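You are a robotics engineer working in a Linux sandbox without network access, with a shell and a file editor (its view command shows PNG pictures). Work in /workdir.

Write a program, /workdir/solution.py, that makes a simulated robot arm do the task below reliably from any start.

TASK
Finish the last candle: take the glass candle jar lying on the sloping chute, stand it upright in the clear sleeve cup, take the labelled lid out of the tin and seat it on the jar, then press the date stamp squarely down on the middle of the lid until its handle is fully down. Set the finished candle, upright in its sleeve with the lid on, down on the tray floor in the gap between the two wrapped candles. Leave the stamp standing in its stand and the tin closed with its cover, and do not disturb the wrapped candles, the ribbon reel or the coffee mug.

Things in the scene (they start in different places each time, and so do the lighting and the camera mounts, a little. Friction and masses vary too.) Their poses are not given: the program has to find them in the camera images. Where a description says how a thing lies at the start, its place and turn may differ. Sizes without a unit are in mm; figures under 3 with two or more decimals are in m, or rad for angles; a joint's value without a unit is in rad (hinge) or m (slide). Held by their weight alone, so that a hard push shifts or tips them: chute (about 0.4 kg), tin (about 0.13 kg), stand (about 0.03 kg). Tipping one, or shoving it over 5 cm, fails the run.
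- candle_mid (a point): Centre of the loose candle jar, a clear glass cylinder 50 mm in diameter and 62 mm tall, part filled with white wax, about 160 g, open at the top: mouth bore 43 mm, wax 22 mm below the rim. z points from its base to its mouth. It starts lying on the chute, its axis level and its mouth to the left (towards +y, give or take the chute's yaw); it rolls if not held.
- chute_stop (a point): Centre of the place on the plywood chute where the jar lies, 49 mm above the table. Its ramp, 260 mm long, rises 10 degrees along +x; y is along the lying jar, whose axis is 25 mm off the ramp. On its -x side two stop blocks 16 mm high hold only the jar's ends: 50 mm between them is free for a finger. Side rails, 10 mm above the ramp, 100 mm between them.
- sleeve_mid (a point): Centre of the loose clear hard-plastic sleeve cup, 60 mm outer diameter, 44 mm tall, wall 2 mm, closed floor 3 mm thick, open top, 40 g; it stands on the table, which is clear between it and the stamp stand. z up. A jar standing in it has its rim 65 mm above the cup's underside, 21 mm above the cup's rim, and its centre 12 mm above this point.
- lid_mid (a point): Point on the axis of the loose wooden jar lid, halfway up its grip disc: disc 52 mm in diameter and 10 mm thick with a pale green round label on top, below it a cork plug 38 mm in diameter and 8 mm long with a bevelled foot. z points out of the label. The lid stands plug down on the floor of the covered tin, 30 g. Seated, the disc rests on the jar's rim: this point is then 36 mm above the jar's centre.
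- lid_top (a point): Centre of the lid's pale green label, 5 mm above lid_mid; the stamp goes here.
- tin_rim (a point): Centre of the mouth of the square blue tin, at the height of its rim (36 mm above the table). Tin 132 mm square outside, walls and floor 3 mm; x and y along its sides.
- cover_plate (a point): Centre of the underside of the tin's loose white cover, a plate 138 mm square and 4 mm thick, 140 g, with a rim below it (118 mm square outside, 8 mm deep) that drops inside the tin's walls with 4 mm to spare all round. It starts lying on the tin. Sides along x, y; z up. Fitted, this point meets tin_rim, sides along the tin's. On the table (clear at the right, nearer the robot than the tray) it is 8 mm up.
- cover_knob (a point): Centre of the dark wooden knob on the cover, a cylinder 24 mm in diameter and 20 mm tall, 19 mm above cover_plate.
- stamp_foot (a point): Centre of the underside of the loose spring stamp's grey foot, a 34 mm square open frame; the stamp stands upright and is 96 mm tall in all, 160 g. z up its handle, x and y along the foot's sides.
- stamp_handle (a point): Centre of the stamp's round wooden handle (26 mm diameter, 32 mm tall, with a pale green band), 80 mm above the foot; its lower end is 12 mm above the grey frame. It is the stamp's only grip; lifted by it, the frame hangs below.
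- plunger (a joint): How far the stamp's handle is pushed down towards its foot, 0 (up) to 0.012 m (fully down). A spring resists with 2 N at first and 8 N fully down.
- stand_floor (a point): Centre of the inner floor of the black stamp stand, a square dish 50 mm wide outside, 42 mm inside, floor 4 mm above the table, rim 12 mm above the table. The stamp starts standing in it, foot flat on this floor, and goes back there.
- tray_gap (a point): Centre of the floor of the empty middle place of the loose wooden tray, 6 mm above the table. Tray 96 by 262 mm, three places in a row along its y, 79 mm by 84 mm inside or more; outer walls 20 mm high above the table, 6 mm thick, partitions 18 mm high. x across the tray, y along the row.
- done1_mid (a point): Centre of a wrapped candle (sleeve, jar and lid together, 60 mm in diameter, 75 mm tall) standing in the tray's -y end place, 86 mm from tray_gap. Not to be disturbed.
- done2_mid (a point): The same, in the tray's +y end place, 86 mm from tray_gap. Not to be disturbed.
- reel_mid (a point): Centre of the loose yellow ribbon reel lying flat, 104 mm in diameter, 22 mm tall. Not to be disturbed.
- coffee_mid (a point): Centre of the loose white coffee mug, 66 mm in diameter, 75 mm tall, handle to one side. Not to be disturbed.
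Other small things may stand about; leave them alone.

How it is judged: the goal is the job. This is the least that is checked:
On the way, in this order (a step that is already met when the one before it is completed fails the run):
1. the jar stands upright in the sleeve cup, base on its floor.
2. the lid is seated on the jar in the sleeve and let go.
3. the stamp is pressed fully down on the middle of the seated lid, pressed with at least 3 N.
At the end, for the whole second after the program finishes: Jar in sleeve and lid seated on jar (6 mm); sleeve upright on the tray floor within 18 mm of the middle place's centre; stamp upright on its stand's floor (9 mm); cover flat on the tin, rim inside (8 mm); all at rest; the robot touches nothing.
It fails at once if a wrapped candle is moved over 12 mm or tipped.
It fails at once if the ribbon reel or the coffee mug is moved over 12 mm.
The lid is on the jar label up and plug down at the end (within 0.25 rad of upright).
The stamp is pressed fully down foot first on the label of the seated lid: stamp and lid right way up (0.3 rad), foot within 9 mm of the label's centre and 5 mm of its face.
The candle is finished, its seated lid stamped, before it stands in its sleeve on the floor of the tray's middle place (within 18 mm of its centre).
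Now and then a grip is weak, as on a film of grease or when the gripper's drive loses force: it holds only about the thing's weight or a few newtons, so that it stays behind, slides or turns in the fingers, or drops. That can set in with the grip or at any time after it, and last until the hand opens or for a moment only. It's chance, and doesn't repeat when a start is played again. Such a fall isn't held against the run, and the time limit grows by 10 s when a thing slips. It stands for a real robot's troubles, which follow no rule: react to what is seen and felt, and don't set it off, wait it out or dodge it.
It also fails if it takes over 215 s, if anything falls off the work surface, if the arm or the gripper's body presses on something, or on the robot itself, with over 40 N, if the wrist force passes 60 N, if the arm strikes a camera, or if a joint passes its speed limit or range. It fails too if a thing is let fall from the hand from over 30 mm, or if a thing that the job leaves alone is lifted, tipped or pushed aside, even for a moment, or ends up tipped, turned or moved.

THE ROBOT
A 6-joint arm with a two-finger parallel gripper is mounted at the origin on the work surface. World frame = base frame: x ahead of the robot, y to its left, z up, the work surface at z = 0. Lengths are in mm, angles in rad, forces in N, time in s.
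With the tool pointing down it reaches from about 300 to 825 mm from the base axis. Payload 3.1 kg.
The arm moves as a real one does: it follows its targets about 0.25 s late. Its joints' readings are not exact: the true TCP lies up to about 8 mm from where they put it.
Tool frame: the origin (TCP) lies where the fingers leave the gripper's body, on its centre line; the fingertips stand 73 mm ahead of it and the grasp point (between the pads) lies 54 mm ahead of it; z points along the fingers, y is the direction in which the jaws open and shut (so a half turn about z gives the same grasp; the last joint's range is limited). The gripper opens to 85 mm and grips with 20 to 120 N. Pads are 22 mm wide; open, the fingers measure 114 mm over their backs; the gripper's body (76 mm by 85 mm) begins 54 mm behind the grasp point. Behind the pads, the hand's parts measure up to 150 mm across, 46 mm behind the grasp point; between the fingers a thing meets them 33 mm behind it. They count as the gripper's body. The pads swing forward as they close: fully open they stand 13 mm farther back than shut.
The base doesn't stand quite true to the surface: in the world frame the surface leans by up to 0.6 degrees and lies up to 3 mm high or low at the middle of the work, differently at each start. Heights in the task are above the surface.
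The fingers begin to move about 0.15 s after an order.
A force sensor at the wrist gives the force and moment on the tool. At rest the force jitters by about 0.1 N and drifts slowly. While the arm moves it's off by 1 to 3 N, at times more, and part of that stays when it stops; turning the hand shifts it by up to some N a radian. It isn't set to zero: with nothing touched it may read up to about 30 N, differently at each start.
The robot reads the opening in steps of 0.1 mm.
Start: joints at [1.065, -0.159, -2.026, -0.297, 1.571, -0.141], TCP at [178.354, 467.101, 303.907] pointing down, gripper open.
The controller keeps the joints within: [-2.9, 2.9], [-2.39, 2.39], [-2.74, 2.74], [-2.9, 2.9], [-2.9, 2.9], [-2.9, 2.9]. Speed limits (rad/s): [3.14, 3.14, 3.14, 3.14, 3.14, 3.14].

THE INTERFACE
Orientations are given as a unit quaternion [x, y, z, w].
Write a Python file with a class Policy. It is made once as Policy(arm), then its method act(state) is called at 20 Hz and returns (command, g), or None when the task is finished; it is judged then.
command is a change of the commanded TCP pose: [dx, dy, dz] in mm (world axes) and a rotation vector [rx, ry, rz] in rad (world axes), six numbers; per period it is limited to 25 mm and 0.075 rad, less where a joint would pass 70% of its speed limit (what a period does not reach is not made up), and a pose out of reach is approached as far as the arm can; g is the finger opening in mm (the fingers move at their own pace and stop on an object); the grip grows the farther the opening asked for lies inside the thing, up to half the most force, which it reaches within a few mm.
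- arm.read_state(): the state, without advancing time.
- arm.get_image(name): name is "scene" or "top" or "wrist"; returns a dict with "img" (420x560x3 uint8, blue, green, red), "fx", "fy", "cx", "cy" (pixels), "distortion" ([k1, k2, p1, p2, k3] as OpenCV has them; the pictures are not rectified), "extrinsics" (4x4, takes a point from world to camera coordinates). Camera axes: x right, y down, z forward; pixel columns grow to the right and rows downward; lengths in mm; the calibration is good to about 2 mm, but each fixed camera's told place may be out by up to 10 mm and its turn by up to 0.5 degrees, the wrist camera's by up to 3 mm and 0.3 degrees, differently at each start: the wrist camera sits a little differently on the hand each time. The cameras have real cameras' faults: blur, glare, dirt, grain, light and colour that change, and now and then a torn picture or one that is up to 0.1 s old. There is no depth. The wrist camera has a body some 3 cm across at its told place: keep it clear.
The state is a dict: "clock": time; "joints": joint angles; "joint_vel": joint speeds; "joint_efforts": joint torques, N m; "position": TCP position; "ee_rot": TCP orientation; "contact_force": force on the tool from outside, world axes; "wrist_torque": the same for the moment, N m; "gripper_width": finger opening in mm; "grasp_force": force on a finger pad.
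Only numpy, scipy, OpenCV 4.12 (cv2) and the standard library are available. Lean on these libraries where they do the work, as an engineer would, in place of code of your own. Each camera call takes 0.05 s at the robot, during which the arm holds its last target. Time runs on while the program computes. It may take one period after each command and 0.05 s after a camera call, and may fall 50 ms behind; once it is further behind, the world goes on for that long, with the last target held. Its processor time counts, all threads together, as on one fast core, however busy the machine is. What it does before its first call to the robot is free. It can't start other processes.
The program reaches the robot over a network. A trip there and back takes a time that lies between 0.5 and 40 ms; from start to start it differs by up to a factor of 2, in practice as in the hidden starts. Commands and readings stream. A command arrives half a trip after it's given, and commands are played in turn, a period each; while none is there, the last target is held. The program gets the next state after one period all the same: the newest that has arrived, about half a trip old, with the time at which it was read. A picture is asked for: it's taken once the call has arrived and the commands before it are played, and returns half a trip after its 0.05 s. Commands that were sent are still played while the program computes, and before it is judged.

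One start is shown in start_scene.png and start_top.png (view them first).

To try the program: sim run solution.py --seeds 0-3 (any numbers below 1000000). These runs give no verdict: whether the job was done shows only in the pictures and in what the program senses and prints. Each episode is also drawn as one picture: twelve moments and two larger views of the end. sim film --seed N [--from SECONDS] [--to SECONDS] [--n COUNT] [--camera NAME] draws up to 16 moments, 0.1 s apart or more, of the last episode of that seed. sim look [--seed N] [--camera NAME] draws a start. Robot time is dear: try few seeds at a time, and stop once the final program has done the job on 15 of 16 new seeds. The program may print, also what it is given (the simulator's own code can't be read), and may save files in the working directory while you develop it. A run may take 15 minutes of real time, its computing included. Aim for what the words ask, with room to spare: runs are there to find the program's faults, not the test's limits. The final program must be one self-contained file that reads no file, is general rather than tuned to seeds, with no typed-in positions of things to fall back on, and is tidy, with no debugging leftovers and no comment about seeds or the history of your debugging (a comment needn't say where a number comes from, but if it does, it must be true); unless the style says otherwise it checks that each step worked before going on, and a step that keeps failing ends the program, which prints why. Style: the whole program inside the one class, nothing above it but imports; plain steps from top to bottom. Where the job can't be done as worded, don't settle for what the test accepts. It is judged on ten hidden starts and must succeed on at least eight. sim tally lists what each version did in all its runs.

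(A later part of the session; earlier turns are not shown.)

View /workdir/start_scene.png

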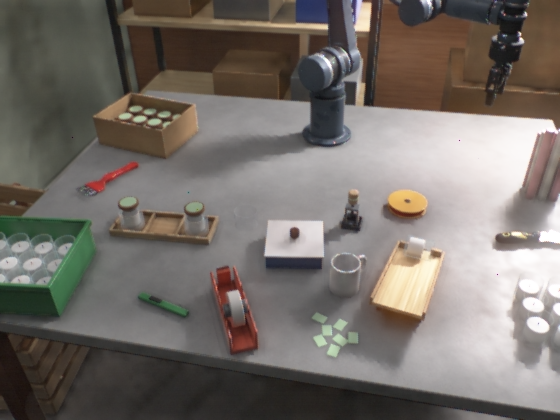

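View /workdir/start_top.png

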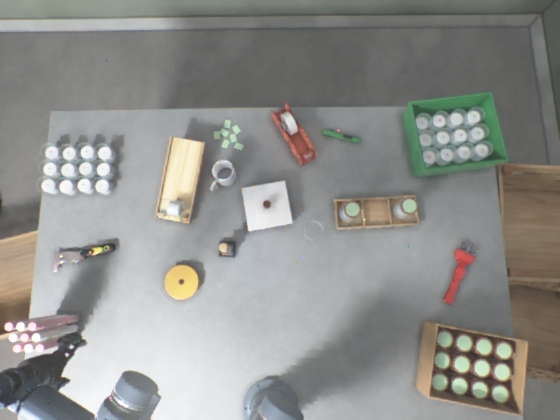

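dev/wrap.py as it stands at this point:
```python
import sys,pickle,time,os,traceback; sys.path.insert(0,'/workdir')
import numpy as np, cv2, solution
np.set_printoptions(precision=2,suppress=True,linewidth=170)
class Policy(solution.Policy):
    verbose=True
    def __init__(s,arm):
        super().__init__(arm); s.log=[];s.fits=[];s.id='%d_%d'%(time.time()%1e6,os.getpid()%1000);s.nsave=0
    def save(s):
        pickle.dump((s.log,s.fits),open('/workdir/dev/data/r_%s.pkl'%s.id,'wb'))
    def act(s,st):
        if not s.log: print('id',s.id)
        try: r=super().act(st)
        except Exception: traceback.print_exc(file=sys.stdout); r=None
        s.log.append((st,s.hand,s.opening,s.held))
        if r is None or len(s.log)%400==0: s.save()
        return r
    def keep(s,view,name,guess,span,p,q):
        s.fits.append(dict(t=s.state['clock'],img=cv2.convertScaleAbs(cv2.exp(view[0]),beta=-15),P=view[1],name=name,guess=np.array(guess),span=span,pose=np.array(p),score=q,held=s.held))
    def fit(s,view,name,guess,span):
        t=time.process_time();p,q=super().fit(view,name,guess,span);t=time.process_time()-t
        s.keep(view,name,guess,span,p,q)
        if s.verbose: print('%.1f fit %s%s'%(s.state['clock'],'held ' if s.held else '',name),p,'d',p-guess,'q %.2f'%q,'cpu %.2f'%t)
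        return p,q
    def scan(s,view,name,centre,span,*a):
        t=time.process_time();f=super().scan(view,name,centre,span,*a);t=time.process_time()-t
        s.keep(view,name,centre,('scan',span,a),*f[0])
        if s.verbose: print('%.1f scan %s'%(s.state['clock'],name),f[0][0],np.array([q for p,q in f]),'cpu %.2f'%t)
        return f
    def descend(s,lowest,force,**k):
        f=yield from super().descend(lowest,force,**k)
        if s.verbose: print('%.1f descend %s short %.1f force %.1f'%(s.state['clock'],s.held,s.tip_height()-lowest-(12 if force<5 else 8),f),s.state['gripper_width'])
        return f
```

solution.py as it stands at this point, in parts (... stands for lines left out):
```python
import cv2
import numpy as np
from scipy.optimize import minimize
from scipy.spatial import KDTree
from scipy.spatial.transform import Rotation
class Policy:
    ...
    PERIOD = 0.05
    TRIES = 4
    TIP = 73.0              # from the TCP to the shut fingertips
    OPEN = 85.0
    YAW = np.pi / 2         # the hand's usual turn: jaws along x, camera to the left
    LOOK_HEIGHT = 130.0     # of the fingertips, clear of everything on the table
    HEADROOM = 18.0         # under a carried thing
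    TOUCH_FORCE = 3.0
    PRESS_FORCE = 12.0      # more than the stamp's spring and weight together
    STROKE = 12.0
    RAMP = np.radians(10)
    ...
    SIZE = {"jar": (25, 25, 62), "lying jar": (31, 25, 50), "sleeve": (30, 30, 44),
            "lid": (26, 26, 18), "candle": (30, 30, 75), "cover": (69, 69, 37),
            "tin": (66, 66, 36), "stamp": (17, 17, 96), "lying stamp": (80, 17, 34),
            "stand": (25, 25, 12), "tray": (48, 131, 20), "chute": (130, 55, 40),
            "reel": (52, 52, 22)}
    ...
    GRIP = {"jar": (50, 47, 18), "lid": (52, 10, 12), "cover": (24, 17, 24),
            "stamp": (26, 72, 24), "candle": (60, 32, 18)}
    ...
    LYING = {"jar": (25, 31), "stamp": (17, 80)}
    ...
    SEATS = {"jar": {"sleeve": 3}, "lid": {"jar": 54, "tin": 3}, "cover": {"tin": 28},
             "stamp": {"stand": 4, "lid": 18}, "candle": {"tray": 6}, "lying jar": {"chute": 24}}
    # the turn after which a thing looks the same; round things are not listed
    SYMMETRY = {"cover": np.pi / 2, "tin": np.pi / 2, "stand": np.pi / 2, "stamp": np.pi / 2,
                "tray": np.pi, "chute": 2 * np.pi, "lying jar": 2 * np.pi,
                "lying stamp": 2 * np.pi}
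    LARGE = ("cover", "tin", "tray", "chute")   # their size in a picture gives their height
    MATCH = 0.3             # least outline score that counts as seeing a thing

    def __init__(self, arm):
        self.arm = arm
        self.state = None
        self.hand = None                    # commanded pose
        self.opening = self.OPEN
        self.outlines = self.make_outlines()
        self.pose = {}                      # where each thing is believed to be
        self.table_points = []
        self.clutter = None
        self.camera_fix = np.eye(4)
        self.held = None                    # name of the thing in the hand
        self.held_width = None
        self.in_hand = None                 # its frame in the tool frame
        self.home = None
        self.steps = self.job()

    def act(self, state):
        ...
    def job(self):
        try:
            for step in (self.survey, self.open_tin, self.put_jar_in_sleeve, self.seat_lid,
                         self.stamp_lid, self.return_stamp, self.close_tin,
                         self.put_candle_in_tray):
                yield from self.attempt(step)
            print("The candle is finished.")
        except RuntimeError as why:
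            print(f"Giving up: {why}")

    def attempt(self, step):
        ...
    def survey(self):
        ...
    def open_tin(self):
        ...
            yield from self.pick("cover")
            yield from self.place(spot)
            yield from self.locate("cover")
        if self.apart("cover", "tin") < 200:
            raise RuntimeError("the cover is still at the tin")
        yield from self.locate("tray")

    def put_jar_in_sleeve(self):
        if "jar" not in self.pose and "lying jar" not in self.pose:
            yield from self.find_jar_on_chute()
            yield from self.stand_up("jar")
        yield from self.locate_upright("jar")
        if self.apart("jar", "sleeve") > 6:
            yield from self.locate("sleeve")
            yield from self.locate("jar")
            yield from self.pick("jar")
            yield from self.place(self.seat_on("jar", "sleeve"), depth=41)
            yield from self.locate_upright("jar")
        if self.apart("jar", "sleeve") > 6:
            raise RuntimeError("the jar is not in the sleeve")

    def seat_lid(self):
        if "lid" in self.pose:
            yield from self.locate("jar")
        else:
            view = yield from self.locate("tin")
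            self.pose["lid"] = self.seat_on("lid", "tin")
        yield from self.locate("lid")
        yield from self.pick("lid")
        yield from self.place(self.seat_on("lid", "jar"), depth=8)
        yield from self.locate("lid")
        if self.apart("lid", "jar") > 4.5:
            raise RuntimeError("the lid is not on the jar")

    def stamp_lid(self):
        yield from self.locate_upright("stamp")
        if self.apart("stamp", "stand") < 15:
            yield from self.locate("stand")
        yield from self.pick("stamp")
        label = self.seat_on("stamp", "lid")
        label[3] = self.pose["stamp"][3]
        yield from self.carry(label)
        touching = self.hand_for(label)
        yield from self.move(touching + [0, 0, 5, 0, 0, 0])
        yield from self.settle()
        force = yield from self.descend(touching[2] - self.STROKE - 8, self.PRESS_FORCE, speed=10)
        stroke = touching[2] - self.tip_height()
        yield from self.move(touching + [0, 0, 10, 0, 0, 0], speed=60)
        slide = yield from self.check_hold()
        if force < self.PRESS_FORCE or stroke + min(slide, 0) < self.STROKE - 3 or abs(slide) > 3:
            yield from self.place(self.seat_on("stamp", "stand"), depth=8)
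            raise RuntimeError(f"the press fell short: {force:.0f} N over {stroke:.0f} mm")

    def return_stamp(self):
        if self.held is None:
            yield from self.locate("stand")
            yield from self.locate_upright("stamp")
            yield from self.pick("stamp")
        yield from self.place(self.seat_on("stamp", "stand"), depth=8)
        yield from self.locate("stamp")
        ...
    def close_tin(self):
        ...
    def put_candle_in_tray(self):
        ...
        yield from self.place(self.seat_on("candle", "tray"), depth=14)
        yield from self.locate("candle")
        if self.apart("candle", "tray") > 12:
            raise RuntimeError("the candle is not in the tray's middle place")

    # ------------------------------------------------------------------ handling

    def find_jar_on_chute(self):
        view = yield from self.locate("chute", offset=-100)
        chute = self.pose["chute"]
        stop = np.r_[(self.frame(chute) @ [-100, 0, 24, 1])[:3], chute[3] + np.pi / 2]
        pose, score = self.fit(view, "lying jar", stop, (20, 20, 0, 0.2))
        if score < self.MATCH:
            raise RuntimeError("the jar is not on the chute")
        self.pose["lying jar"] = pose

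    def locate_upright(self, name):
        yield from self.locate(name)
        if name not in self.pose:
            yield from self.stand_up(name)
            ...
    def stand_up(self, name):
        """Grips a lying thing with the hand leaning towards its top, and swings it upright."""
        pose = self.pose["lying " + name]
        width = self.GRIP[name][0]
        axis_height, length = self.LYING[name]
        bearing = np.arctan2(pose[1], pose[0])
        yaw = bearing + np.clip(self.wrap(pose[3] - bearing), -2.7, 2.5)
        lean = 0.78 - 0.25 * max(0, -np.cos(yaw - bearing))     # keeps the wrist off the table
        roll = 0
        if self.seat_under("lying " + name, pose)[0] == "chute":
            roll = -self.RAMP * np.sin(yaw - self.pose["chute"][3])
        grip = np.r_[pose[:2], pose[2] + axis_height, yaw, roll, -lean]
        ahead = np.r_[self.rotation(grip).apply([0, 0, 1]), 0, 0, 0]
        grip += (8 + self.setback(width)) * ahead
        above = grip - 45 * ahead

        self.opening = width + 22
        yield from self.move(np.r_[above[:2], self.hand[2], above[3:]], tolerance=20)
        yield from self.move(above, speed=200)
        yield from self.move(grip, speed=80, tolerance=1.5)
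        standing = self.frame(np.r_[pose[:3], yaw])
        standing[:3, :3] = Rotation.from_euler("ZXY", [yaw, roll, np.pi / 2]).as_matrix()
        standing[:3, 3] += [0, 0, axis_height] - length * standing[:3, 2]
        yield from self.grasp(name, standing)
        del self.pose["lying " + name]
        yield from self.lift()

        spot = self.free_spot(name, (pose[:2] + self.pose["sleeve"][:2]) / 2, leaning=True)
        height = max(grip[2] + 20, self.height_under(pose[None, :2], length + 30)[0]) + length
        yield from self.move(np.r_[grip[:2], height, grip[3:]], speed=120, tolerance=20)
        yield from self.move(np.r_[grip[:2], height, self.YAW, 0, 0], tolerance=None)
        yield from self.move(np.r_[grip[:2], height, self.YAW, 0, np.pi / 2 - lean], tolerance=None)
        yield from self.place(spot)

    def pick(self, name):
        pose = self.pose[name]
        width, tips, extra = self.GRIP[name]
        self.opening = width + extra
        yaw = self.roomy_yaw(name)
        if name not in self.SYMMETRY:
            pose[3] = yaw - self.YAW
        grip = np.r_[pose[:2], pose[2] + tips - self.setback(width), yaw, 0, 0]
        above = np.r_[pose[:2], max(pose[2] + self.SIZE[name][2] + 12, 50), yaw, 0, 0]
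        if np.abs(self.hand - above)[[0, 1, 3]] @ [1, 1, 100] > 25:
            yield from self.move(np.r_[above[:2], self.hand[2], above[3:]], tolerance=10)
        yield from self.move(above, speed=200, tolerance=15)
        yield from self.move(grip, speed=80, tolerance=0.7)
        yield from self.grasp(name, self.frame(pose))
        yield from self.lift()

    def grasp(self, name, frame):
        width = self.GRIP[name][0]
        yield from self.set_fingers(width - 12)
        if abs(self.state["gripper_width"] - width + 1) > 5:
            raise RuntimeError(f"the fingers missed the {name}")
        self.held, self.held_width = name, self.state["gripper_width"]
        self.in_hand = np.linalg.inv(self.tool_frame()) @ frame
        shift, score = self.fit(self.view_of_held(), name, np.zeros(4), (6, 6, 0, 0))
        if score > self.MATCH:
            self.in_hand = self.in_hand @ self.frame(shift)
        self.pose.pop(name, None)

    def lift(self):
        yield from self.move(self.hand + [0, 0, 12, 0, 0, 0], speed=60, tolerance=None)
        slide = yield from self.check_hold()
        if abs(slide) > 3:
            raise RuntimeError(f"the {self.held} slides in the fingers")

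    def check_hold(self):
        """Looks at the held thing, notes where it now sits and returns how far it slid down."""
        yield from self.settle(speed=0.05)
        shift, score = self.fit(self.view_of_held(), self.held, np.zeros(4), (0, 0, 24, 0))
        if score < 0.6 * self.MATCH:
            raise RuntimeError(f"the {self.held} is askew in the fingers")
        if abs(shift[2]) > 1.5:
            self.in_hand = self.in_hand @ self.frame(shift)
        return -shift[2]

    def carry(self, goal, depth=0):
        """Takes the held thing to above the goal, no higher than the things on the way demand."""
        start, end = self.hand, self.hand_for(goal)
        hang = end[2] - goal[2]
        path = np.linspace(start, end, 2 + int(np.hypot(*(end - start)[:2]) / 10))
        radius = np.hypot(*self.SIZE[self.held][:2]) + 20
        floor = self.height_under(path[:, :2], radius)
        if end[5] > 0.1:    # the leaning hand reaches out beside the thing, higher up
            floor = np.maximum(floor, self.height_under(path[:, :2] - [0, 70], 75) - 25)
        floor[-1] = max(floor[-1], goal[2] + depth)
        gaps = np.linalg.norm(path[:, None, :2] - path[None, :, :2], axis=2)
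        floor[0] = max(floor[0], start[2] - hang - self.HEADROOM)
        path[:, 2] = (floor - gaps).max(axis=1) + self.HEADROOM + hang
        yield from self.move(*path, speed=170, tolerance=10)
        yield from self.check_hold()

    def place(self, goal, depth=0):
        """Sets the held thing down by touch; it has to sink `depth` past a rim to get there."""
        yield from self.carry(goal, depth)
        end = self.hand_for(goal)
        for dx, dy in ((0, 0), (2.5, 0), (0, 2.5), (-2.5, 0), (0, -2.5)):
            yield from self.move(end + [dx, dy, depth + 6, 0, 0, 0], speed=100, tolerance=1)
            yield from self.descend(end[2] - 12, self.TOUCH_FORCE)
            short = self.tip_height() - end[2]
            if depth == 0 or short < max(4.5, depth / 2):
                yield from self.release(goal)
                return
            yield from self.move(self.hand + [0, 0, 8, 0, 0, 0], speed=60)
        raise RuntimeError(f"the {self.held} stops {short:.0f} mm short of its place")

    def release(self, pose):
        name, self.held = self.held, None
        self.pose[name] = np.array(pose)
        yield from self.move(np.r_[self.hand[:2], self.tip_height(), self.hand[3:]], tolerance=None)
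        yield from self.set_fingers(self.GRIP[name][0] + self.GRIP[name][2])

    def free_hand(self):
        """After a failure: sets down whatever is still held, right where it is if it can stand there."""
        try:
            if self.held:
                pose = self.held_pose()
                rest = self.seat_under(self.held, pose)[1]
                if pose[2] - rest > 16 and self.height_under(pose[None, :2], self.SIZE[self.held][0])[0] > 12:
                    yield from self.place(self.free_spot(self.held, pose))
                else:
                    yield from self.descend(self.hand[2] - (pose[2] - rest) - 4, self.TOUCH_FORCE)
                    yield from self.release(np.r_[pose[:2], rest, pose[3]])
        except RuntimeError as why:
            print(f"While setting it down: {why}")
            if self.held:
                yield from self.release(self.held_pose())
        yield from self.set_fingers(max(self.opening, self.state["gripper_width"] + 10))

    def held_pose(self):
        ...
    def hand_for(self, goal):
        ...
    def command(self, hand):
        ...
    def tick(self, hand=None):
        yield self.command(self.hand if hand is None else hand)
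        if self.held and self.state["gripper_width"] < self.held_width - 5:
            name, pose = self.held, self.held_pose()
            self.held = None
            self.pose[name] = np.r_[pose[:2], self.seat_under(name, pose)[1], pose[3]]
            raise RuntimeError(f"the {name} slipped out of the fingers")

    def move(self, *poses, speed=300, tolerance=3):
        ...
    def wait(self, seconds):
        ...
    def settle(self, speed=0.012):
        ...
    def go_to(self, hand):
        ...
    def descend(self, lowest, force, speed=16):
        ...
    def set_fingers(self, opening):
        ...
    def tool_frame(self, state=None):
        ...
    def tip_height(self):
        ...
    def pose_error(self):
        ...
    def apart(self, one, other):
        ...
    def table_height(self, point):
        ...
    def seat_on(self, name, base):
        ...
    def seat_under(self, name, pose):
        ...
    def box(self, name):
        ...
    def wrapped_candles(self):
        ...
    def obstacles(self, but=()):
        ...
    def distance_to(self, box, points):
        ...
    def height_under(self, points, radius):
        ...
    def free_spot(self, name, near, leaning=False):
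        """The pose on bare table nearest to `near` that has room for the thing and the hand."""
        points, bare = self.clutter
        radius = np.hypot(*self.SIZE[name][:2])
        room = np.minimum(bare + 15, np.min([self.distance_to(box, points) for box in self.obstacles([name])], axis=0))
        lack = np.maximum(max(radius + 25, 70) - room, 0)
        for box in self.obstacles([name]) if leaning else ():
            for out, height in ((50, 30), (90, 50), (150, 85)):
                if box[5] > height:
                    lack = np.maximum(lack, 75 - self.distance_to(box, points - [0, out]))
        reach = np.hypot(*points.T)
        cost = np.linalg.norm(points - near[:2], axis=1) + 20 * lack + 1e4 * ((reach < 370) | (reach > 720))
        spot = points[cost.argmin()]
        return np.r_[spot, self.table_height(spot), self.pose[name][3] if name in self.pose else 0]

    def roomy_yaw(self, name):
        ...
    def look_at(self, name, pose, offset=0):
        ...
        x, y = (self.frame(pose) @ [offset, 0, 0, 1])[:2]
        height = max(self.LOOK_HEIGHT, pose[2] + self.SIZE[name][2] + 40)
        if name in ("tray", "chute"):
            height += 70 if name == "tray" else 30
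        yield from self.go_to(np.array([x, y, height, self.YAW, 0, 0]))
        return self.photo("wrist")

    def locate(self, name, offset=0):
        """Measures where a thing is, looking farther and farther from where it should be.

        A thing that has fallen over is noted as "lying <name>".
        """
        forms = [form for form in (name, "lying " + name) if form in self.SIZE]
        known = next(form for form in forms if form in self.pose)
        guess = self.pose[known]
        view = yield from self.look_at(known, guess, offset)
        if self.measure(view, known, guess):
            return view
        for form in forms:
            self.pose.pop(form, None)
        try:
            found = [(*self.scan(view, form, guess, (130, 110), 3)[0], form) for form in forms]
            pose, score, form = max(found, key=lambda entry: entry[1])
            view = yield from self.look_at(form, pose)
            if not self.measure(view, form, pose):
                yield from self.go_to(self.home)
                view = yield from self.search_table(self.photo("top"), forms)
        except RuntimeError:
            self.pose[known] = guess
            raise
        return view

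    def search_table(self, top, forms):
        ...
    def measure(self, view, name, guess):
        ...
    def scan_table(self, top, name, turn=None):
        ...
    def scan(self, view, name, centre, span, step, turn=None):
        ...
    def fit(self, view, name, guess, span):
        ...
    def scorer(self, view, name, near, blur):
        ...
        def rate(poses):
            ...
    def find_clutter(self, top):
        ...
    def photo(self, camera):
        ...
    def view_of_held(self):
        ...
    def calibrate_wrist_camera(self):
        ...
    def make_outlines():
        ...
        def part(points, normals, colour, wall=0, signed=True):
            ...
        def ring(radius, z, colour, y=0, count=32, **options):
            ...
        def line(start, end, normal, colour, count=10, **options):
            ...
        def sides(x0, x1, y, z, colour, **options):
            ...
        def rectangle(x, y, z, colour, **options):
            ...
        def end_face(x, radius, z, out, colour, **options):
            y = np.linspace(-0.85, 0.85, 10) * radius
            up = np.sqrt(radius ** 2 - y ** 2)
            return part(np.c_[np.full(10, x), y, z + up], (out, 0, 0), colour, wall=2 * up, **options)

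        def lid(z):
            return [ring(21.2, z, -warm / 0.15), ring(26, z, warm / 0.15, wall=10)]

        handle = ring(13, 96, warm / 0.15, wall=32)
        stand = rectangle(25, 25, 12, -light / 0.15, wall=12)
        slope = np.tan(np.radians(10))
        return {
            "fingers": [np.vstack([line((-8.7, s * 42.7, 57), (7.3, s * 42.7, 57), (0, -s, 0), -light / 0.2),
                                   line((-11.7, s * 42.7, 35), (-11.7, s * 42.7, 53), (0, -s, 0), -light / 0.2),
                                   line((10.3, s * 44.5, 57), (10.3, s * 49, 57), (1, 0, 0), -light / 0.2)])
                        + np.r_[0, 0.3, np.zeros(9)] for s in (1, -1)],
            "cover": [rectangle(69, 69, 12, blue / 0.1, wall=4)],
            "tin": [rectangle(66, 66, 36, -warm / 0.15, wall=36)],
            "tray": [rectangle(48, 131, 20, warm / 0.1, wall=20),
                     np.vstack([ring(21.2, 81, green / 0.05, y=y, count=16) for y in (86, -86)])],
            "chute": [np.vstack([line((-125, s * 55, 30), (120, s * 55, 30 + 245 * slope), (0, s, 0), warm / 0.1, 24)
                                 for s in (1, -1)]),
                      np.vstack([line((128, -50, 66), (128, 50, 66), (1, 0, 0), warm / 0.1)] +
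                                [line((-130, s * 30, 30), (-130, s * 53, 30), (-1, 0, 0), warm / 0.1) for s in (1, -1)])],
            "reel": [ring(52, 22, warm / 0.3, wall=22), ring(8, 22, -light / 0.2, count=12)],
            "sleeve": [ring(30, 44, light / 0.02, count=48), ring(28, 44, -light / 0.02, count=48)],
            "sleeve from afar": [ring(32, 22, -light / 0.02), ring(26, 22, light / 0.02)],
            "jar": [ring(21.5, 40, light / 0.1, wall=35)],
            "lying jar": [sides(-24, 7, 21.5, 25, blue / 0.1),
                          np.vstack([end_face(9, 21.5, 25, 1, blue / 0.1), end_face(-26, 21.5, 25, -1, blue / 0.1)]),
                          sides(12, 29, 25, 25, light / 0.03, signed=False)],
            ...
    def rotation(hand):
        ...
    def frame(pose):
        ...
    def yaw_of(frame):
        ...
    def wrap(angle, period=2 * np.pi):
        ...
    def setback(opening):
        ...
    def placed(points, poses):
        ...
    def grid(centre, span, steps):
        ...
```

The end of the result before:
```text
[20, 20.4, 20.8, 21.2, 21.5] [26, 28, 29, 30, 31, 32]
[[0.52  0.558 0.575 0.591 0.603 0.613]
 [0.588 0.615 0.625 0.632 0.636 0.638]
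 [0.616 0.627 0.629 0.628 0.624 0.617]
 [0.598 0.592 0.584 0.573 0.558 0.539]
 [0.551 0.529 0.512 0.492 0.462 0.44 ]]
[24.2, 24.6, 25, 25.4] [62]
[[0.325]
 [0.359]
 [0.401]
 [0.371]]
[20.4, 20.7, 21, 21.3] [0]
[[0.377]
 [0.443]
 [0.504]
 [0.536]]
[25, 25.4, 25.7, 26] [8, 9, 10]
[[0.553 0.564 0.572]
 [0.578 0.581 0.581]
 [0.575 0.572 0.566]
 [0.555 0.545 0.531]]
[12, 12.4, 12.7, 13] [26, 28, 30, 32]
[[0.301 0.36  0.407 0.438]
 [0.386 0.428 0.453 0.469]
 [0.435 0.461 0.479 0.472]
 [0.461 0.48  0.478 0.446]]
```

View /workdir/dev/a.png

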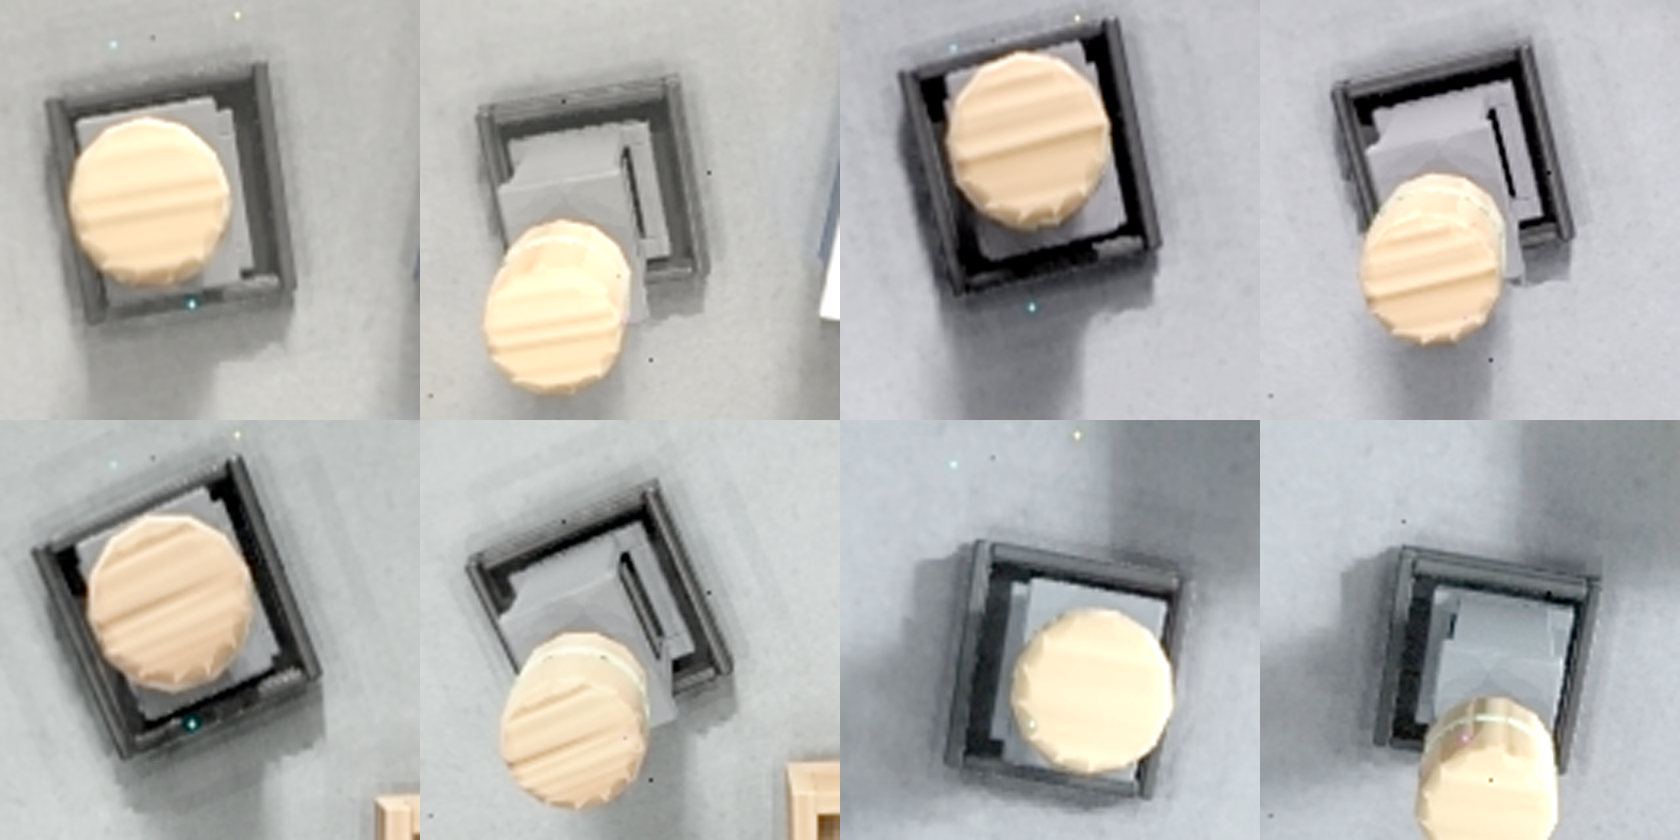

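```bash
cd /workdir; cat > dev/ed.py <<'E'
import re
class Ed:
    def __init__(s,f='/workdir/solution.py'): s.f=f;s.s=open(f).read()
    def rep(s,a,b):
        assert s.s.count(a)==1,(s.s.count(a),a); s.s=s.s.replace(a,b)
    def fn(s,name,body):
        m=re.search(r'^    def %s\(.*?(?=^    (def |@|# -----)|\Z)'%name,s.s,re.S|re.M); assert m,name
        s.s=s.s[:m.start()]+(body.strip('\n')+'\n\n' if body.strip() else '')+s.s[m.end():]
    def save(s): open(s.f,'w').write(s.s.rstrip('\n')+'\n')
E
cd dev; python3 - <<'E'
from ed import Ed
e=Ed()
e.rep('''    MATCH = 0.3 ''','''    # where the hand stands to look at a thing, relative to its usual place right above it
    VIEWPOINT = {"tray": (0, 0, 70), "chute": (-50, 0, 30), "stand": (-14, -78, 0)}
    MATCH = 0.3 ''')
e.rep('''        self.table_points = []
''','''        self.lost = set()                   # things that got away and may be anywhere
        self.table_points = []
''')
e.fn('put_jar_in_sleeve','''
    def put_jar_in_sleeve(self):
        if "jar" not in self.pose and "lying jar" not in self.pose:
            yield from self.find_jar_on_chute()
            yield from self.stand_up("jar")
        yield from self.locate("sleeve")
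        yield from self.locate_upright("jar")
        if self.apart("jar", "sleeve") > 6:
            yield from self.pick("jar")
            yield from self.place(self.seat_on("jar", "sleeve"), depth=41)
            view = yield from self.locate("jar")
            if not self.measure(view, "sleeve", self.pose["sleeve"]) or self.apart("jar", "sleeve") > 6:
                raise RuntimeError("the jar is not in the sleeve")
''')
e.fn('seat_lid','''
    def seat_lid(self):
        if "lid" not in self.pose:
            yield from self.locate("tin")
            self.pose["lid"] = self.seat_on("lid", "tin")
        elif self.apart("lid", "jar") > 40:
            yield from self.locate("jar")
        yield from self.locate("lid")
        yield from self.pick("lid")
        seat = self.seat_on("lid", "jar")
        yield from self.place(seat, depth=8)
        view = yield from self.locate("lid")
        height = self.fit(view, "lid", self.pose["lid"], (3, 3, 9, 0))[0][2]
        if self.apart("lid", "jar") > 4.5 or abs(height - seat[2]) > 5:
            raise RuntimeError("the lid is not seated on the jar")
''')
e.fn('stamp_lid','''
    def stamp_lid(self):
        if self.apart("stamp", "stand") < 15:
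            yield from self.locate("stand")
            self.pose["stamp"] = self.seat_on("stamp", "stand")
        yield from self.locate_upright("stamp")
        yield from self.pick("stamp")
        label = np.r_[self.seat_on("stamp", "lid")[:3], self.held_pose()[3]]
        if not np.isfinite((yield from self.carry(label))):
            raise RuntimeError("the stamp is askew in the fingers")
        touching = self.hand_for(label)
        yield from self.move(touching + [0, 0, 5, 0, 0, 0], speed=40, tolerance=1)
        free = self.state["contact_force"][2]
        yield from self.descend(touching[2] - self.STROKE, self.PRESS_FORCE, give=3)
        force, stroke = self.state["contact_force"][2] - free, touching[2] - self.tip_height()
        yield from self.move(touching + [0, 0, 10, 0, 0, 0], speed=60)
        slide = yield from self.check_hold()
        if force < self.PRESS_FORCE or stroke < self.STROKE - 3 or abs(slide) > 3:
            yield from self.place(self.seat_on("stamp", "stand"), depth=8)
            raise RuntimeError(f"the press fell short: {force:.0f} N over {stroke:.0f} mm, slid {slide:.0f} mm")
''')
e.fn('find_jar_on_chute','''
    def find_jar_on_chute(self):
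        view = yield from self.locate("chute")
        chute = self.pose["chute"]
        stop = np.r_[(self.frame(chute) @ [-100, 0, 0, 1])[:3], chute[3] + np.pi / 2]
        if not self.measure(view, "lying jar", stop):
            raise RuntimeError("the jar is not on the chute")
''')
e.rep('''        yield from self.grasp(name, standing)
        del self.pose["lying " + name]
        yield from self.lift()
''','''        yield from self.grasp(name, standing)
''')
e.rep('''        yield from self.grasp(name, self.frame(pose))
        yield from self.lift()
''','''        yield from self.grasp(name, self.frame(pose))
''')
e.fn('lift','')
e.fn('grasp','''
    def grasp(self, name, frame):
        """Shuts the fingers on the thing, lifts it a little and makes sure that it came along."""
        width = self.GRIP[name][0]
        yield from self.set_fingers(width - 14)
        if not -8 < self.state["gripper_width"] - width < 4:
            self.lost.add(name)
            raise RuntimeError(f"the fingers missed the {name}")
        form = name if name in self.pose else "lying " + name
        pose = self.pose.pop(form)
        self.held, self.held_width = name, self.state["gripper_width"]
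        self.in_hand = np.linalg.inv(self.tool_frame()) @ frame
        shift, score = self.fit_held((6, 6, 0, 0))
        if score > self.MATCH:
            self.in_hand = self.in_hand @ self.frame(shift)

        height = self.hand[2]
        yield from self.move(self.hand + [0, 0, 12, 0, 0, 0], speed=60, tolerance=None)
        if abs((yield from self.check_hold())) > 3:
            yield from self.descend(height, self.TOUCH_FORCE, spare=0)
            yield from self.release(pose, form)
            self.lost.add(name)
            raise RuntimeError(f"the {name} slides in the fingers")
''')
e.fn('check_hold','''
    def check_hold(self):
        """Looks at the held thing and returns how far it slid: infinite if it cannot be made out."""
        yield from self.settle(speed=0.05)
        leaning = self.hand[5] != 0     # the camera then looks along the thing's axis
        shift, score = self.fit_held((15, 0, 0, 0) if leaning else (0, 0, 24, 0))
        if score < 0.7 * self.MATCH:
            return np.inf
        if leaning:
            return shift[0]
        if abs(shift[2]) > 2:
            self.in_hand = self.in_hand @ self.frame(shift)
        return -shift[2]

    def fit_held(self, span):
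        """How far the held thing is seen to lie from where it should, and the score."""
        image, projection = self.photo("wrist")
        name = "jar end on" if self.held == "jar" and self.hand[5] != 0 else self.held
        return self.fit((image, projection @ self.tool_frame() @ self.in_hand), name, np.zeros(4), span)
''')
e.fn('view_of_held','')
e.fn('carry','''
    def carry(self, goal, depth=0):
        """Takes the held thing to above the goal, no higher than the things on the way demand.

        Returns how far it slid meanwhile.
        """
        start, end = self.hand, self.hand_for(goal)
        hang = end[2] - goal[2]
        path = np.linspace(start, end, 2 + int(np.hypot(*(end - start)[:2]) / 10))
        track = path[:, :2]
        floor = self.height_under(track, np.hypot(*self.SIZE[self.held][:2]) + 20)
        if end[5] == 0:     # the hand is wider than the thing, but only higher up
            floor = np.maximum(floor, self.height_under(track, 90) - hang - 55)
        else:
            floor = np.maximum(floor, self.height_under(track - [0, 70], 70) - hang)
        floor[0] = max(floor[0], start[2] - hang - self.HEADROOM)
        floor[-1] = max(floor[-1], goal[2] + depth)
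        gaps = np.linalg.norm(track[:, None] - track, axis=2)
        path[:, 2] = (floor - gaps).max(axis=1) + self.HEADROOM + hang
        yield from self.move(*path, speed=170, tolerance=10)
        return (yield from self.check_hold())
''')
e.fn('place','''
    def place(self, goal, depth=0):
        """Sets the held thing down by touch; it has to sink `depth` past a rim to get there."""
        slide = yield from self.carry(goal, depth)
        if depth and not np.isfinite(slide):
            raise RuntimeError(f"the {self.held} is askew in the fingers")
        end = self.hand_for(goal)
        start = depth + (6 if depth else self.HEADROOM)
        for dx, dy in ((0, 0), (2.5, 0), (0, 2.5), (-2.5, 0), (0, -2.5)):
            yield from self.move(end + [dx, dy, start, 0, 0, 0], speed=100, tolerance=1)
            yield from self.descend(end[2], self.TOUCH_FORCE)
            short = self.tip_height() - end[2]
            if depth == 0 or short < max(4.5, depth / 2):
                yield from self.release(goal)
                return
            yield from self.move(self.hand + [0, 0, 8, 0, 0, 0], speed=60)
        raise RuntimeError(f"the {self.held} stops {short:.0f} mm short of its place")
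''')
e.fn('release','''
    def release(self, pose, form=None):
        name, self.held = self.held, None
        self.pose[form or name] = np.array(pose)
        yield from self.set_fingers(self.GRIP[name][0] + self.GRIP[name][2])
''')
e.fn('free_hand','''
    def free_hand(self):
        """After a failure: sets down on bare table whatever is still held, and opens the fingers."""
        if self.held:
            name, pose = self.held, self.held_pose()
            try:
                yield from self.place(np.r_[self.free_spot(name, pose)[:3], pose[3]])
            except RuntimeError as why:
                print(f"While setting it aside: {why}")
            self.lost.add(name)
        yield from self.set_fingers(max(self.opening, self.state["gripper_width"]) + 20)
''')
e.rep('''            raise RuntimeError(f"the {name} slipped out''','''            self.lost.add(name)
            raise RuntimeError(f"the {name} slipped out''')
e.fn('descend','''
    def descend(self, expected, force, spare=12, give=0.5):
        """Goes down until something pushes back with `force`, at most to `spare` below the expected height.

        The arm is springy: it is left commanded `give` below where it was stopped.
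        """
        free = self.state["contact_force"][2]
        while self.hand[2] > expected - spare:
            speed = 20 if self.hand[2] > expected + 4 else 10
            yield from self.tick(self.hand - [0, 0, speed * self.PERIOD, 0, 0, 0])
            if self.state["contact_force"][2] - free > force:
                yield from self.tick(np.r_[self.hand[:2], self.tip_height() - give, self.hand[3:]])
                yield from self.wait(0.3)
                if self.state["contact_force"][2] - free > 0.6 * force:
                    return
        yield from self.wait(0.3)
''')
e.fn('look_at','''
    def look_at(self, name, pose):
        """Takes a wrist picture from above the pose."""
        height = max(self.LOOK_HEIGHT, pose[2] + self.SIZE[name][2] + 40)
        place = np.r_[pose[:2], height] + self.VIEWPOINT.get(name, 0)
        yield from self.go_to(np.r_[place, self.YAW, 0, 0])
        return self.photo("wrist")
''')
e.rep('def locate(self, name, offset=0)','def locate(self, name)')
e.rep('''guess, offset)
        if self.measure(view, known, guess):
            return view
''','''guess)
        if name not in self.lost and self.measure(view, known, guess):
            return view
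''')
e.rep('''            self.pose[known] = guess
            raise
''','''            self.pose[known] = guess
            raise
        self.lost.discard(name)
''')
e.rep('''self.pose[name][3] if name in self.pose else 0]''','''self.pose[name][3] if name in self.pose else 0.0]''')
e.rep('''[ring(21.2, z, -warm / 0.15), ring(26, z, warm / 0.15, wall=10)]''','''[ring(21.4, z, -warm / 0.15), ring(25.5, z, warm / 0.15, wall=10)]''')
e.rep('ring(13, 96, warm / 0.15, wall=32)','ring(12.7, 96, warm / 0.15, wall=31)')
e.rep('ring(21.2, 81','ring(21.4, 81')
e.rep('-light / 0.15, wall=12','-light / 0.1, wall=12')
e.rep('''line((-125, s * 55, 30), (120, s * 55, 30 + 245 * slope)''','''line((-125, s * 56, 29.4), (120, s * 56, 29.4 + 245 * slope)''')
e.rep('''            "jar": [ring(21.5, 40, light / 0.1, wall=35)],
            "lying jar": [sides(-24, 7, 21.5, 25, blue / 0.1),
                          np.vstack([end_face(9, 21.5, 25, 1, blue / 0.1), end_face(-26, 21.5, 25, -1, blue / 0.1)]),
''','''            "jar": [ring(20.6, 40, light / 0.1, wall=31), rim],
            "jar end on": [ring(20.6, 40, light / 0.1, signed=False), rim],
            "lying jar": [sides(-20, 7, 20.6, 25, blue / 0.1),
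                          np.vstack([end_face(9, 20.6, 25, 1, blue / 0.1), end_face(-22, 20.6, 25, -1, blue / 0.1)]),
''')
e.rep('''        slope = np.tan''','''        rim = np.vstack([ring(25, 62, light / 0.03), ring(21.5, 62, -light / 0.03)])
        slope = np.tan''')
e.save()
e=Ed('wrap.py')
e.fn('descend','''
    def descend(s,expected,force,**k):
        f0=s.state['contact_force'][2];n=len(s.log)
        yield from super().descend(expected,force,**k)
        if s.verbose: print('%.1f descend %s short %.1f force %.1f peak %.1f'%(s.state['clock'],s.held,s.tip_height()-expected,s.state['contact_force'][2]-f0,max([l[0]['contact_force'][2] for l in s.log[n:]])-f0),s.state['gripper_width'])
''')
e.rep("p,'d',p-guess,'q %.2f'%q,'cpu %.2f'%t)","'' if s.held else p,'d',p-guess,'q %.2f'%q)")
e.rep("for p,q in f]),'cpu %.2f'%t)","for p,q in f]))")
e.save()
E
cd ..; time sim run dev/wrap.py --seeds 1-2
```

```text
seed 1: ran (149.07 s, 7.77 s of it while the program computed)
  peaks (forces smoothed over 0.04 s; joint_speed as a share of its limit): {'wrist_N': 15.43, 'joint_speed': 0.44}
  printed:
    id 218456_58
    0.2 fit fingers [-1.81 -1.27 -0.09  0.  ] d [-1.81 -1.27 -0.09  0.  ] q 0.59
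    0.4 scan cover [590.  32.  28.   0.] [0.68 0.33 0.31 0.31]
    0.4 scan tray [ 630.   -232.      0.     -0.17] [0.64 0.25 0.24 0.2 ]
    0.4 scan chute [590.   328.     0.     0.17] [0.59 0.41 0.32 0.28]
    0.4 scan reel [334. 296.   0.   0.] [0.52 0.2  0.17 0.15]
    0.4 scan stamp in stand [462.   -66.     0.    -0.27] [0.49 0.39 0.35 0.3 ]
    0.4 scan sleeve from afar [423. 156.   0.   0.] [0.33 0.17 0.15 0.15]
    4.9 fit sleeve [424.74 149.     0.     0.  ] d [ 1.74 -7.    0.    0.  ] q 0.75
    6.5 fit cover [590.64  24.75  26.18   0.03] d [ 0.64 -7.25 -1.82  0.03] q 0.74
    8.6 fit held cover  d [-0.02 -0.11  0.    0.  ] q 0.58
    9.3 fit held cover  d [ 0.    0.   -0.84  0.  ] q 0.56
    12.0 fit held cover  d [0.   0.   0.56 0.  ] q 0.56
    15.0 descend cover short -0.3 force 9.9 peak 10.6 21.771
    16.9 fit cover [ 426.17 -209.99    0.03    0.03] d [1.17 0.01 0.03 0.  ] q 0.82
    18.5 fit tray [ 636.57 -241.      0.75   -0.16] d [ 6.57 -9.    0.71  0.01] q 0.57
    21.2 fit chute [590.37 319.37  -6.36   0.17] d [ 0.37 -8.63 -6.69  0.  ] q 0.46
    21.2 fit lying jar [499.6  288.93  17.64   1.91] d [  7.75 -13.32   0.     0.16] q 0.48
    24.8 fit held jar end on  d [-2.07 -2.04  0.    0.  ] q 0.32
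    25.5 fit held jar end on  d [1.83 0.   0.   0.  ] q 0.28
    30.1 fit held jar end on  d [3.02 0.   0.   0.  ] q 0.32
    33.0 descend jar short -4.1 force 8.3 peak 9.0 50.922000000000004
    36.1 fit sleeve [424.93 147.44  -4.32   0.  ] d [ 0.19 -1.57  0.    0.  ] q 0.68
    37.6 fit jar [368.48  38.33  -3.11   0.  ] d [-1.52 -6.67  0.    0.  ] q 0.57
    39.6 fit held jar  d [ 1.57 -1.28  0.    0.  ] q 0.32
    40.5 fit held jar  d [ 0.    0.   -0.47  0.  ] q 0.28
    42.0 fit held jar  d [0.   0.   0.09 0.  ] q 0.30
    46.0 descend jar short 0.8 force 10.5 peak 11.1 48.216
    47.7 fit jar [425.6  147.89  -1.32   0.  ] d [0.67 0.45 0.   0.  ] q 0.50
    47.7 fit sleeve [426.25 148.01  -4.3    0.  ] d [1.31 0.57 0.   0.  ] q 0.49
    49.2 fit tin [589.8   23.46  -3.89   0.03] d [-0.2  -8.54 -1.15  0.03] q 0.56
    50.0 fit lid [584.06  21.39  -0.89   0.03] d [-5.74 -2.06  0.    0.  ] q 0.66
    52.4 fit held lid  d [ 0.83 -1.    0.    0.  ] q 0.49
    53.1 fit held lid  d [ 0.    0.   -0.28  0.  ] q 0.49
    55.2 fit held lid  d [0.   0.   0.19 0.  ] q 0.51
    57.2 descend lid short 1.5 force 8.2 peak 8.7 47.970000000000006
    58.8 fit lid [425.68 147.94  52.68   0.  ] d [0.08 0.06 0.   0.  ] q 0.57
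    58.8 fit lid [425.87 148.88  55.15   0.  ] d [0.19 0.94 2.47 0.  ] q 0.58
    60.6 fit stand [469.32 -80.05  -1.88  -0.16] d [  7.32 -14.05   0.     0.11] q 0.49
    61.8 fit stamp [468.93 -76.54   2.12  -0.1 ] d [-0.38  3.5   0.    0.06] q 0.44
    63.8 fit held stamp  d [ 0.28 -0.81  0.    0.  ] q 0.24
    64.6 fit held stamp  d [ 0.    0.   -1.64  0.  ] q 0.24
    66.7 fit held stamp  d [ 0.    0.   -0.33  0.  ] q 0.32
    69.1 descend stamp short 2.3 force 16.4 peak 16.6 24.108
    70.4 fit held stamp  d [ 0.    0.   -0.66  0.  ] q 0.33
    72.5 fit held stamp  d [ 0.    0.   -1.08  0.  ] q 0.25
    74.3 descend stamp short 6.8 force 3.8 peak 3.9 24.108
    76.5 descend stamp short 5.2 force 4.2 peak 4.2 24.108
    78.9 descend stamp short 5.6 force 4.1 peak 4.0 24.108
    81.2 descend stamp short 5.6 force 4.8 peak 4.6 24.108
    83.5 descend stamp short 5.1 force 4.0 peak 4.5 24.108
    84 s, return_stamp: the stamp stops 5 mm short of its place
    85.5 fit held stamp  d [ 0.    0.   -0.23  0.  ] q 0.31
    87.2 descend stamp short 0.2 force 3.5 peak 3.7 24.108
    90.0 fit stand [449.17 -73.78  -1.71  -0.17] d [-20.14   6.26   0.    -0.01] q 0.62
    91.5 scan stamp [440.    20.     0.     0.35] [0.57 0.3  0.27 0.18]
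    91.5 scan lying stamp [434.    -7.     0.     1.77] [0.45 0.37 0.3  0.28]
    93.9 fit stamp [440.73  19.28  -2.94   0.27] d [ 0.73 -0.72  0.   -0.08] q 0.47
    96.1 fit held stamp  d [ 0.03 -0.69  0.    0.  ] q 0.38
    96.9 fit held stamp  d [ 0.   0.  -0.7  0. ] q 0.38
    98.1 fit held stamp  d [ 0.    0.   -0.84  0.  ] q 0.36
    99.9 descend stamp short 5.2 force 3.7 peak 4.0 24.231
    102.4 descend stamp short 4.3 force 4.0 peak 4.2 24.231
    104.6 fit stamp [450.54 -50.     2.29   0.  ] d [ 1.37 23.78  0.    0.17] q 0.03
    104.6 scan stamp [ 575.17 -136.78    0.      0.71] [0.32 0.29 0.21 0.21]
    104.6 scan lying stamp [344.17 -79.78   0.    -2.91] [0.54 0.27 0.25 0.24]
    108.0 fit lying stamp [342.84 -80.39  -1.71  -2.94] d [-1.34 -0.61  0.   -0.02] q 0.43
    108 s, return_stamp: the stamp is not in its stand
    110.0 fit stand [432.56 -72.42  -1.79  -0.12] d [-16.62   1.37   0.     0.05] q 0.46
    111.5 fit lying stamp [342.94 -80.31  -1.7   -2.94] d [ 0.1   0.08  0.   -0.  ] q 0.43
    121 s, return_stamp: the fingers missed the stamp
    130.8 fit stand [431.72 -73.44  -1.8   -0.05] d [-0.84 -1.02  0.    0.07] q 0.30
    133.3 scan stamp [348.94 -71.31   0.    -0.35] [0.5  0.15 0.14 0.05]
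    133.3 scan lying stamp [342.94 -80.31   0.    -3.08] [0.58 0.17 0.12 0.09]
    137.6 fit lying stamp [343.31 -80.76  -1.7   -2.9 ] d [ 0.37 -0.45  0.    0.18] q 0.47
    147 s, return_stamp: the fingers missed the stamp
    Giving up: return_stamp failed 4 times
seed 2: ran (93.37 s, 6.39 s of it while the program computed)
  peaks (forces smoothed over 0.04 s; joint_speed as a share of its limit): {'wrist_N': 7.47, 'joint_speed': 0.54}
  printed:
    id 218456_59
    0.2 fit fingers [-2.63  1.07  0.13  0.  ] d [-2.63  1.07  0.13  0.  ] q 0.54
    0.4 scan cover [574.   -16.    28.    -0.13] [0.77 0.39 0.33 0.32]
    0.4 scan tray [ 638.   -288.      0.      0.17] [0.71 0.31 0.27 0.21]
    0.4 scan chute [582.   264.     0.    -0.17] [0.63 0.42 0.34 0.26]
    0.4 scan reel [334. 280.   0.   0.] [0.57 0.21 0.2  0.18]
    0.4 scan stamp in stand [444.   -54.     0.     0.27] [0.65 0.4  0.38 0.37]
    0.4 scan sleeve from afar [423. 132.   0.   0.] [0.42 0.18 0.17 0.17]
    4.8 fit sleeve [409.55 134.35   0.     0.  ] d [-13.45   2.35   0.     0.  ] q 0.61
    6.4 fit cover [565.42 -12.01  25.    -0.17] d [-8.58  3.99 -3.   -0.04] q 0.79
    8.4 fit held cover  d [ 0.68 -0.03  0.    0.  ] q 0.49
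    9.2 fit held cover  d [ 0.    0.   -0.84  0.  ] q 0.45
    12.4 fit held cover  d [0.   0.   0.19 0.  ] q 0.50
    15.1 descend cover short -5.4 force 8.9 peak 9.4 21.894000000000002
    16.8 fit cover [ 441.05 -325.38   -5.41   -0.17] d [ 1.05 -0.38 -5.41  0.  ] q 0.79
    18.4 fit tray [ 628.68 -278.86   -2.64    0.19] d [-9.32  9.14  2.77  0.02] q 0.60
    21.1 fit chute [564.79 268.11  -6.33  -0.16] d [-17.21   4.11  -4.25   0.01] q 0.52
    21.1 fit lying jar [469.86 283.2   17.67   1.39] d [ 3.77 -1.02  0.   -0.02] q 0.57
    24.5 fit held jar end on  d [-6.55 -0.64  0.    0.  ] q 0.50
    25.2 fit held jar end on  d [0.66 0.   0.   0.  ] q 0.48
    29.2 fit held jar end on  d [0.35 0.   0.   0.  ] q 0.43
    30.8 descend jar short 11.0 force 7.6 peak 8.5 48.708
    33.8 fit sleeve [409.24 131.79  -7.44   0.  ] d [-0.31 -2.57  0.    0.  ] q 0.49
    35.6 fit jar [370.27 400.65  -9.1    0.  ] d [ 0.27 -4.35  0.    0.  ] q 0.41
    37.5 fit held jar  d [ 0.06 -3.54  0.    0.  ] q 0.28
    38.3 fit held jar  d [0.   0.   3.61 0.  ] q 0.33
    39.4 descend jar short 1.6 force 0.7 peak 1.0 48.339
    40 s, put_jar_in_sleeve: the jar slides in the fingers
    42.5 fit sleeve [409.11 131.99  -7.44   0.  ] d [-0.14  0.2   0.    0.  ] q 0.49
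    44.3 scan jar [370.27 406.65   0.     0.  ] [0.42 0.25 0.13 0.12]
    44.3 scan lying jar [370.27 397.65   0.    -1.65] [0.53 0.44 0.35 0.35]
    46.5 fit lying jar [369.76 394.27  -9.06  -1.76] d [-0.51 -3.38  0.   -0.11] q 0.43
    52.7 fit held jar end on  d [3.74 0.64 0.   0.  ] q 0.19
    53.5 fit held jar end on  d [-12.87   0.     0.     0.  ] q 0.15
    54.6 descend jar short 1.2 force 5.3 peak 4.4 46.248000000000005
    55 s, put_jar_in_sleeve: the jar slides in the fingers
    60.8 fit sleeve [409.23 131.82  -7.44   0.  ] d [ 0.12 -0.16  0.    0.  ] q 0.49
    62.6 scan jar [372.76 406.27   0.     0.  ] [0.44 0.22 0.16 0.14]
    62.6 scan lying jar [369.76 397.27   0.    -1.88] [0.54 0.5  0.34 0.32]
    64.7 fit lying jar [370.31 394.28  -9.07  -1.8 ] d [ 0.54 -2.99  0.    0.08] q 0.45
    70.8 fit held jar end on  d [0.88 0.48 0.   0.  ] q 0.15
    71.6 fit held jar end on  d [-13.18   0.     0.     0.  ] q 0.13
    72.7 descend jar short 1.2 force 5.0 peak 4.2 46.248000000000005
    73 s, put_jar_in_sleeve: the jar slides in the fingers
    79.0 fit sleeve [409.28 131.91  -7.44   0.  ] d [0.05 0.09 0.   0.  ] q 0.49
    80.8 scan jar [373.31 406.28   0.     0.  ] [0.45 0.22 0.16 0.13]
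    80.8 scan lying jar [370.31 397.28   0.    -1.76] [0.54 0.5  0.34 0.32]
    83.2 fit lying jar [370.65 394.52  -9.06  -1.81] d [ 0.34 -2.76  0.   -0.05] q 0.45
    89.4 fit held jar end on  d [0.73 0.47 0.   0.  ] q 0.13
    90.2 fit held jar end on  d [12.  0.  0.  0.] q 0.16
    91.3 descend jar short 1.2 force 4.8 peak 4.3 46.248000000000005
    92 s, put_jar_in_sleeve: the jar slides in the fingers
    Giving up: put_jar_in_sleeve failed 4 times
seed 1 drawn, picture: /workdir/pics/film_18_1.png
seed 2 drawn, picture: /workdir/pics/film_18_2.png
2 run

real	10m20.805s
user	0m0.062s
sys	0m0.016s
```

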